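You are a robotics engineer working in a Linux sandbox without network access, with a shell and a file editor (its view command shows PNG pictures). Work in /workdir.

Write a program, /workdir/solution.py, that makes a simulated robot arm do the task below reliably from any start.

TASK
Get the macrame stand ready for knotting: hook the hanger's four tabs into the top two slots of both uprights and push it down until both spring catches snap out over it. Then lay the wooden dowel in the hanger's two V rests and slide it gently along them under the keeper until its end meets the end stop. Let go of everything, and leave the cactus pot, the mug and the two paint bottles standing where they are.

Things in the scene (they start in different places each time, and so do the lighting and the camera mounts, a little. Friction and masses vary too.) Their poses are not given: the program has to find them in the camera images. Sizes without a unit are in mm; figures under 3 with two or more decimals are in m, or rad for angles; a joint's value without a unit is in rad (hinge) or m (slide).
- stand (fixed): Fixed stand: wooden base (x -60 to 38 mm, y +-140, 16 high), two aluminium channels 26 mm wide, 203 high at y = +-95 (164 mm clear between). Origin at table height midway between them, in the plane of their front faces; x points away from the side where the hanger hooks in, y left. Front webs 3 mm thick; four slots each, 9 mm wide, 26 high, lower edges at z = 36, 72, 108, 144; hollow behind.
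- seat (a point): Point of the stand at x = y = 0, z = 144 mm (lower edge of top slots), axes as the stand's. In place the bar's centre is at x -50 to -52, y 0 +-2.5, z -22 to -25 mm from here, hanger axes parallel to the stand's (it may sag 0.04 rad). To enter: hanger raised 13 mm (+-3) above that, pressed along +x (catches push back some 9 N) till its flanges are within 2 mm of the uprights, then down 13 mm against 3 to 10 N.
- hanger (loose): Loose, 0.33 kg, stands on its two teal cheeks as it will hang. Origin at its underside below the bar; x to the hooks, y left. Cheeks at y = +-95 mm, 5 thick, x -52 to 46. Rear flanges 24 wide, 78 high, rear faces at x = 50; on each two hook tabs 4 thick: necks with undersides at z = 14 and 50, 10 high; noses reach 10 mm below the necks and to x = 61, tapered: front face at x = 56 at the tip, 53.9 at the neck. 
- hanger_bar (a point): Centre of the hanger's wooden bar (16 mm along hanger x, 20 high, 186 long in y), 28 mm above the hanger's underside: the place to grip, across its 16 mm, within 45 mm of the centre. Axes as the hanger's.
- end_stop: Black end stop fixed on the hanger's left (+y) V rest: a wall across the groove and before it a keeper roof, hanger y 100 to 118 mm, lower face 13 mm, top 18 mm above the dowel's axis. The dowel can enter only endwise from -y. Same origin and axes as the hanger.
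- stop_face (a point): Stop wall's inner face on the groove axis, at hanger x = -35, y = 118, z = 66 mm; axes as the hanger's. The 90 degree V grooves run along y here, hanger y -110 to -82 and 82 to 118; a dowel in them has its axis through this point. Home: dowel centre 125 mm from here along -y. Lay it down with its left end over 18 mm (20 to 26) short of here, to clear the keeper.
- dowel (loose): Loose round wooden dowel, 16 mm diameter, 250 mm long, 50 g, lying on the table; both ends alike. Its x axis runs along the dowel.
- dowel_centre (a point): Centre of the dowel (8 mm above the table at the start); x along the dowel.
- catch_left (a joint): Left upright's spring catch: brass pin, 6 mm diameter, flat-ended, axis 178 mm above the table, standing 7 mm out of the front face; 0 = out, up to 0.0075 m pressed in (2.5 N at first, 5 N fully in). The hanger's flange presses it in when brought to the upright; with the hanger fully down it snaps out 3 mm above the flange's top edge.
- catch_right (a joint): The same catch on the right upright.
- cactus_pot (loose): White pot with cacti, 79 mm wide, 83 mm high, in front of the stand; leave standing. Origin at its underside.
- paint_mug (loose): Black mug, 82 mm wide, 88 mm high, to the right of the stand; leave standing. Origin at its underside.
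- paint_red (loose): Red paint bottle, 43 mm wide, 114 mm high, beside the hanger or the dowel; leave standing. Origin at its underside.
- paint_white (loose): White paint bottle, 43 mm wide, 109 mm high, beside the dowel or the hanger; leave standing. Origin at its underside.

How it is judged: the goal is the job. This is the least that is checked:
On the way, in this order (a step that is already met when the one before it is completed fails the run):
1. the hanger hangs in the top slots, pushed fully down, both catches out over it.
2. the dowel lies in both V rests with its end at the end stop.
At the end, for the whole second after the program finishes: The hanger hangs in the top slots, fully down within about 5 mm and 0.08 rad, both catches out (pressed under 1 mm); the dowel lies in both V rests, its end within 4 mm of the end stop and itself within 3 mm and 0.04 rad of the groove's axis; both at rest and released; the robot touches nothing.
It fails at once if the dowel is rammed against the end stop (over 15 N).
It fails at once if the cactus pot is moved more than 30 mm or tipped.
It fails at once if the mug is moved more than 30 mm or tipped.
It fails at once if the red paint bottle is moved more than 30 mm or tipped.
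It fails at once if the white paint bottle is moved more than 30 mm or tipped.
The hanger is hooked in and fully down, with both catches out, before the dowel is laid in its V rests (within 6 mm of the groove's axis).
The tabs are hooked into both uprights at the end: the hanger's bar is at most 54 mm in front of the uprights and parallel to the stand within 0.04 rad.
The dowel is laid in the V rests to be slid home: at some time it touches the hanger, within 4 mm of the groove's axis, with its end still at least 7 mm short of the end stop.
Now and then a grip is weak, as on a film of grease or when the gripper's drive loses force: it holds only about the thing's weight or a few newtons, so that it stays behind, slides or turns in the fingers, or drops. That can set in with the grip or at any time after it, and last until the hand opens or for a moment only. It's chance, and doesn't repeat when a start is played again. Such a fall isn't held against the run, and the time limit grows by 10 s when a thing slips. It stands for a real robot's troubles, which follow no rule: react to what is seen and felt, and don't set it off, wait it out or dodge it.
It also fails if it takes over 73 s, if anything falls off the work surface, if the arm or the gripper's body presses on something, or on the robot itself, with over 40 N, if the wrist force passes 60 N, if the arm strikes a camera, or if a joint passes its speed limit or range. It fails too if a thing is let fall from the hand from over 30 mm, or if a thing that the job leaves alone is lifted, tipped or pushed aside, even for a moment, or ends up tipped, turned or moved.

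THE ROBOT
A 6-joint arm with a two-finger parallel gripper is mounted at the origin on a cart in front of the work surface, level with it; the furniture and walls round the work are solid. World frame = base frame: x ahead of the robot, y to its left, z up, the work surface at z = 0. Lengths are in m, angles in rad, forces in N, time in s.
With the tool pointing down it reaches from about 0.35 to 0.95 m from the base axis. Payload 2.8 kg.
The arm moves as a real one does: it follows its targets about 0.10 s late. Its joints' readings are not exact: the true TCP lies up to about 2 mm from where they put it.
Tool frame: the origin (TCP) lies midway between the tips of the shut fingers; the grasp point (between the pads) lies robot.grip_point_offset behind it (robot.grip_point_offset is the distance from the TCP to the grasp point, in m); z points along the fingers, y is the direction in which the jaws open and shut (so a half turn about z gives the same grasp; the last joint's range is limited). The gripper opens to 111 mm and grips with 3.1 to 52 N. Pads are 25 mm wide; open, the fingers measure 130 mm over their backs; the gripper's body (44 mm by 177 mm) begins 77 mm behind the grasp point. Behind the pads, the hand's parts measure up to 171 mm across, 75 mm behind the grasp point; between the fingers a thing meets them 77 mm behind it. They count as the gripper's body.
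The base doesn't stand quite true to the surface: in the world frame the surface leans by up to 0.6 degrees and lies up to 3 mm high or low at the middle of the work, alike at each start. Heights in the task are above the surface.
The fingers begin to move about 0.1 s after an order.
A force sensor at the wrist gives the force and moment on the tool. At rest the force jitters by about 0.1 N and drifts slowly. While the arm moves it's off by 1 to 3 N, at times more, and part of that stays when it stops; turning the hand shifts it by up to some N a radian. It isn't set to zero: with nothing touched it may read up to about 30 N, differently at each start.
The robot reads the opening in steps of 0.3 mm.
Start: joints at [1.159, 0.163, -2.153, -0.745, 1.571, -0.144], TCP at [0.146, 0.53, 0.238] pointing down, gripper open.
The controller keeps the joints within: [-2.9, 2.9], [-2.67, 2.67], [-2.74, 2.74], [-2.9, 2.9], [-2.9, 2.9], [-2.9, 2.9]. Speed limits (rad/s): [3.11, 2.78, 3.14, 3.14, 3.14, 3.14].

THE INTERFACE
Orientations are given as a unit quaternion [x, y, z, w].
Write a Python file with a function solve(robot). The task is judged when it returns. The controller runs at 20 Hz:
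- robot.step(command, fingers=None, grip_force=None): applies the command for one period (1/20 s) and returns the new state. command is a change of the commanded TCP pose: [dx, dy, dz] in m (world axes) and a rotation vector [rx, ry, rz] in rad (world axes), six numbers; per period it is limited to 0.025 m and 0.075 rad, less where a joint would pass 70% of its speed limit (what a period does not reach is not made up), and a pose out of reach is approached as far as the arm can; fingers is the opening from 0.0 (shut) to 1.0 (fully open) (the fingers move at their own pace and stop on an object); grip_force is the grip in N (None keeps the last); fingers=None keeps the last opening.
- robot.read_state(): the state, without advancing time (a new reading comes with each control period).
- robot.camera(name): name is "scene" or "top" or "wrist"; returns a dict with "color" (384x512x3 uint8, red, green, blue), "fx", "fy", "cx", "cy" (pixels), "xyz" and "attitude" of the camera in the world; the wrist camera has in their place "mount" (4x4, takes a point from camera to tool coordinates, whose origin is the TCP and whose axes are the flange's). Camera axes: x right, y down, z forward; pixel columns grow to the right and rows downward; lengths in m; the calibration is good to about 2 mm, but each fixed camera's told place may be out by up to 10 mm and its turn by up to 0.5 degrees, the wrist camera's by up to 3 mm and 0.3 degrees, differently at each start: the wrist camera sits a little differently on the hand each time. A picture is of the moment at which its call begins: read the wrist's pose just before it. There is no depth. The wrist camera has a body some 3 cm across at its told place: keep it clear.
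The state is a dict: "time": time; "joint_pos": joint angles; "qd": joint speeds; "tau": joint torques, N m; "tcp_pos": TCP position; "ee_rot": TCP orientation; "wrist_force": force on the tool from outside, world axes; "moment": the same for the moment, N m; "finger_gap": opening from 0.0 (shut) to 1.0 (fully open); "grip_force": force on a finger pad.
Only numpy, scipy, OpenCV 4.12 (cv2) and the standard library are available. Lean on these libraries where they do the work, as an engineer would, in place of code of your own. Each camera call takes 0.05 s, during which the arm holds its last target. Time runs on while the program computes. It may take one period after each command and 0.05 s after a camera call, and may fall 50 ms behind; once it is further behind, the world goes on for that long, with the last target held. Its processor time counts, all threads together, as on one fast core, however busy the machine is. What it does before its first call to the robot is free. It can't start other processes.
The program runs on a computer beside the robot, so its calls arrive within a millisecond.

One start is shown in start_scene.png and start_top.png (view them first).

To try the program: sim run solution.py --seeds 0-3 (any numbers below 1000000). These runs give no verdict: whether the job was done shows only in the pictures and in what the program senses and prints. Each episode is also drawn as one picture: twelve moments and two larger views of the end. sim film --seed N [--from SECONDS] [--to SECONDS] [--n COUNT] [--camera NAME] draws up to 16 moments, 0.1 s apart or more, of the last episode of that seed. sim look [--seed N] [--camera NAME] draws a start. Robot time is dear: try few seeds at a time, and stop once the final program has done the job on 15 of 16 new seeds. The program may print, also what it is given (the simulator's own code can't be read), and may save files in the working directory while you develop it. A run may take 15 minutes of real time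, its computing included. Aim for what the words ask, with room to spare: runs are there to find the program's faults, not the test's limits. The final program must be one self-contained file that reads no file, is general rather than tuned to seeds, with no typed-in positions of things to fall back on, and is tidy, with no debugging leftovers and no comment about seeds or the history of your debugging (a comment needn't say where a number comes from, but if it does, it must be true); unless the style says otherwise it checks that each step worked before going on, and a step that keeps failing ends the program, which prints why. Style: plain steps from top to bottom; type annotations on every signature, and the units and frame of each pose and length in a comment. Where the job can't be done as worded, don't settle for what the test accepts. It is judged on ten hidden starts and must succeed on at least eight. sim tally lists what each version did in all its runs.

View /workdir/start_scene.png

View /workdir/start_top.png

```bash
cd /workdir; ls -la; sim --help; sim run --help; sim look --help; sim film --help; nproc; python3 -c "import cv2,scipy,sys;print(cv2.__version__,scipy.__version__,sys.version)"
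```

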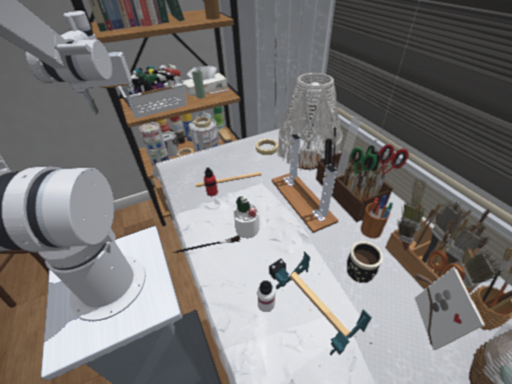

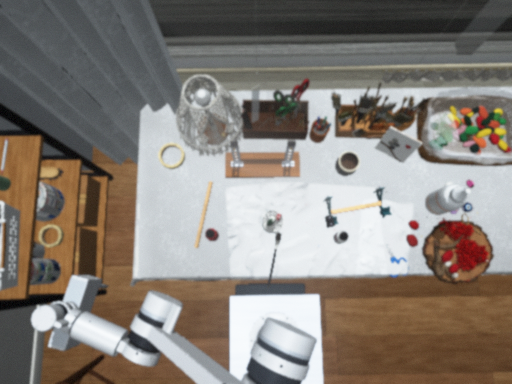

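```text
total 588
drwxr-xr-x  3 agent agent   4096 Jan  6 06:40 .
drwxr-xr-x 23 root  root    4096 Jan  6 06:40 ..
drwxr-xr-x  2 agent agent   4096 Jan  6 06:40 pics
-rw-r--r--  1 agent agent 282362 Jan  1  1970 start_scene.png
-rw-r--r--  1 agent agent 305481 Jan  1  1970 start_top.png
usage: sim [-h] {run,look,film,tally} ...

positional arguments:
  {run,look,film,tally}

options:
  -h, --help            show this help message and exit
usage: sim run [-h] [--seeds SEEDS] [--film] program

positional arguments:
  program

options:
  -h, --help     show this help message and exit
  --seeds SEEDS
  --film
usage: sim look [-h] [--seed SEED] [--camera CAMERA]

options:
  -h, --help       show this help message and exit
  --seed SEED
  --camera CAMERA
usage: sim film [-h] [--seed SEED] [--from START] [--to STOP] [--n N]
                [--camera CAMERA]

options:
  -h, --help       show this help message and exit
  --seed SEED
  --from START
  --to STOP
  --n N
  --camera CAMERA
4
4.12.0 1.16.1 3.13.15 (main, Aug  5 2026, 12:25:43) [GCC 15.3.0]
```

```bash
cd /workdir; for s in 0 1 2 3 4 5; do sim look --seed $s --camera top; done; sim look --seed 0 --camera wrist; sim look --seed 0; ls -la pics; sim tally
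```

```text
picture: /workdir/pics/look_1.png
picture: /workdir/pics/look_2.png
picture: /workdir/pics/look_3.png
picture: /workdir/pics/look_4.png
picture: /workdir/pics/look_5.png
picture: /workdir/pics/look_6.png
picture: /workdir/pics/look_7.png
picture: /workdir/pics/look_8.png
total 2376
drwxr-xr-x 2 agent agent   4096 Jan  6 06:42 .
drwxr-xr-x 3 agent agent   4096 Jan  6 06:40 ..
-rw-r--r-- 1 agent agent 309107 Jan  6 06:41 look_1.png
-rw-r--r-- 1 agent agent 311127 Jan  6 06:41 look_2.png
-rw-r--r-- 1 agent agent 313929 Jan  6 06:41 look_3.png
-rw-r--r-- 1 agent agent 310559 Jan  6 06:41 look_4.png
-rw-r--r-- 1 agent agent 309672 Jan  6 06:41 look_5.png
-rw-r--r-- 1 agent agent 312272 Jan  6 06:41 look_6.png
-rw-r--r-- 1 agent agent 272319 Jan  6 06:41 look_7.png
-rw-r--r-- 1 agent agent 270901 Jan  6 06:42 look_8.png
no runs yet
```

```bash
cd /workdir; mkdir -p dev; python3 -c "
import cv2,numpy as np
ims=[cv2.resize(cv2.imread(f'pics/look_{i}.png')[60:310,110:450],None,fx=2,fy=2,interpolation=cv2.INTER_CUBIC) for i in range(1,7)]
cv2.imwrite('dev/m.png',np.vstack([np.hstack(ims[i:i+2]) for i in (0,2,4)]))"
```

View /workdir/dev/m.png

View /workdir/pics/look_7.png

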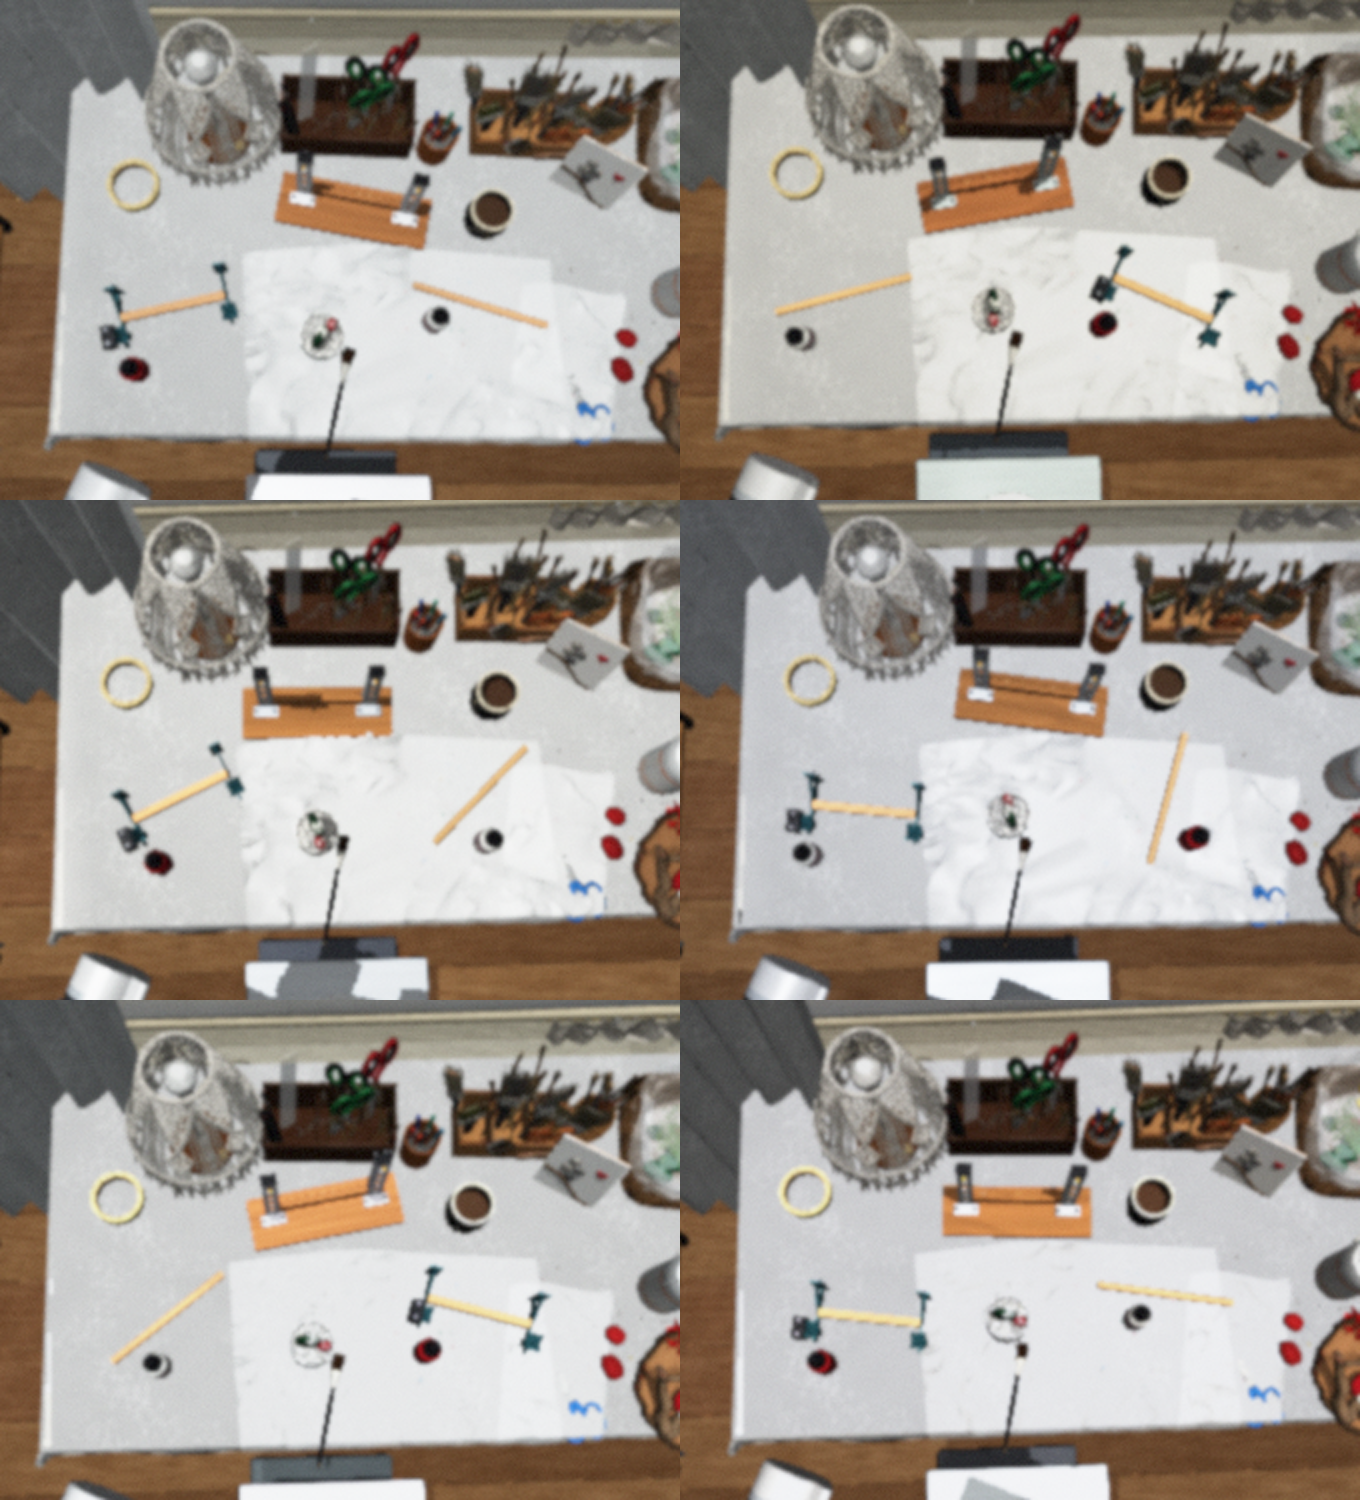

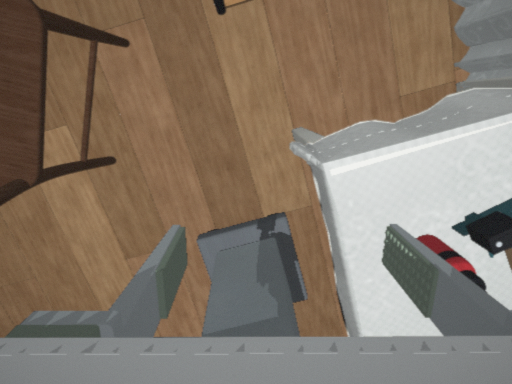

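```bash
cd /workdir; cat > dev/p0.py <<'E'
import numpy as np, pickle, time
def solve(robot):
    np.set_printoptions(precision=4,suppress=True)
    s=robot.read_state(); print(s, robot.grip_point_offset, [a for a in dir(robot) if not a.startswith('_')])
    out={}
    for n in ('scene','top','wrist'):
        c=robot.camera(n); out[n]=c; print(n,{k:v for k,v in c.items() if k!='color'})
    pickle.dump((s,out),open('/workdir/dev/p0.pkl','wb'))
E
sim run dev/p0.py --seeds 0; ls dev pics
```

```text
seed 0: ran (1.45 s)
  peaks (forces smoothed over 0.04 s; joint_speed as a share of its limit): {'wrist_N': 0.02, 'joint_speed': 0.0}
  printed:
    {'time': 0.0, 'joint_pos': array([ 1.1586,  0.1631, -2.1538, -0.7445,  1.5708, -0.1444]), 'qd': array([ 0.0006, -0.0003, -0.0014, -0.0005, -0.001 , -0.    ]), 'tau': array([ -0.1568, -30.2876,  22.236 ,  -4.3674,  -0.0114,   0.0031]), 'tcp_pos': array([0.1454, 0.53  , 0.2378]), 'ee_rot': array([ 0.7952,  0.6064, -0.0007,  0.0004]), 'wrist_force': array([  8.2424,  16.0584, -26.9116]), 'moment': array([ 0.4164, -0.5016, -0.1706]), 'grip_force': 0.0, 'finger_gap': 1.001153568853641} 0.0115 ['MotionError', 'camera', 'grip_point_offset', 'read_state', 'step']
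    scene {'fx': 279.3621297370803, 'fy': 279.3621297370803, 'cx': 263.0337446243179, 'cy': 189.71200473209456, 'xyz': array([ 0.2293, -0.548 ,  0.6814]), 'attitude': array([ 0.8878, -0.2015,  0.0725, -0.4074])}
    top {'fx': 395.1321263215725, 'fy': 395.1321263215725, 'cx': 260.6884814625353, 'cy': 191.7768462974684, 'xyz': array([0.2604, 0.0587, 1.4209]), 'attitude': array([-0.7038,  0.7043, -0.0645,  0.067 ])}
    wrist {'fx': 313.3134584847398, 'fy': 313.3134584847398, 'cx': 251.05956436088928, 'cy': 187.3264980195628, 'mount': array([[-0.0002, -0.9605, -0.2781,  0.0795],
           [ 1.    , -0.    , -0.0005, -0.0189],
           [ 0.0005, -0.2781,  0.9605, -0.163 ],
           [ 0.    ,  0.    ,  0.    ,  1.    ]])}
1 run
dev:
m.png
p0.pkl
p0.py

pics:
look_1.png
look_2.png
look_3.png
look_4.png
look_5.png
look_6.png
look_7.png
look_8.png
```

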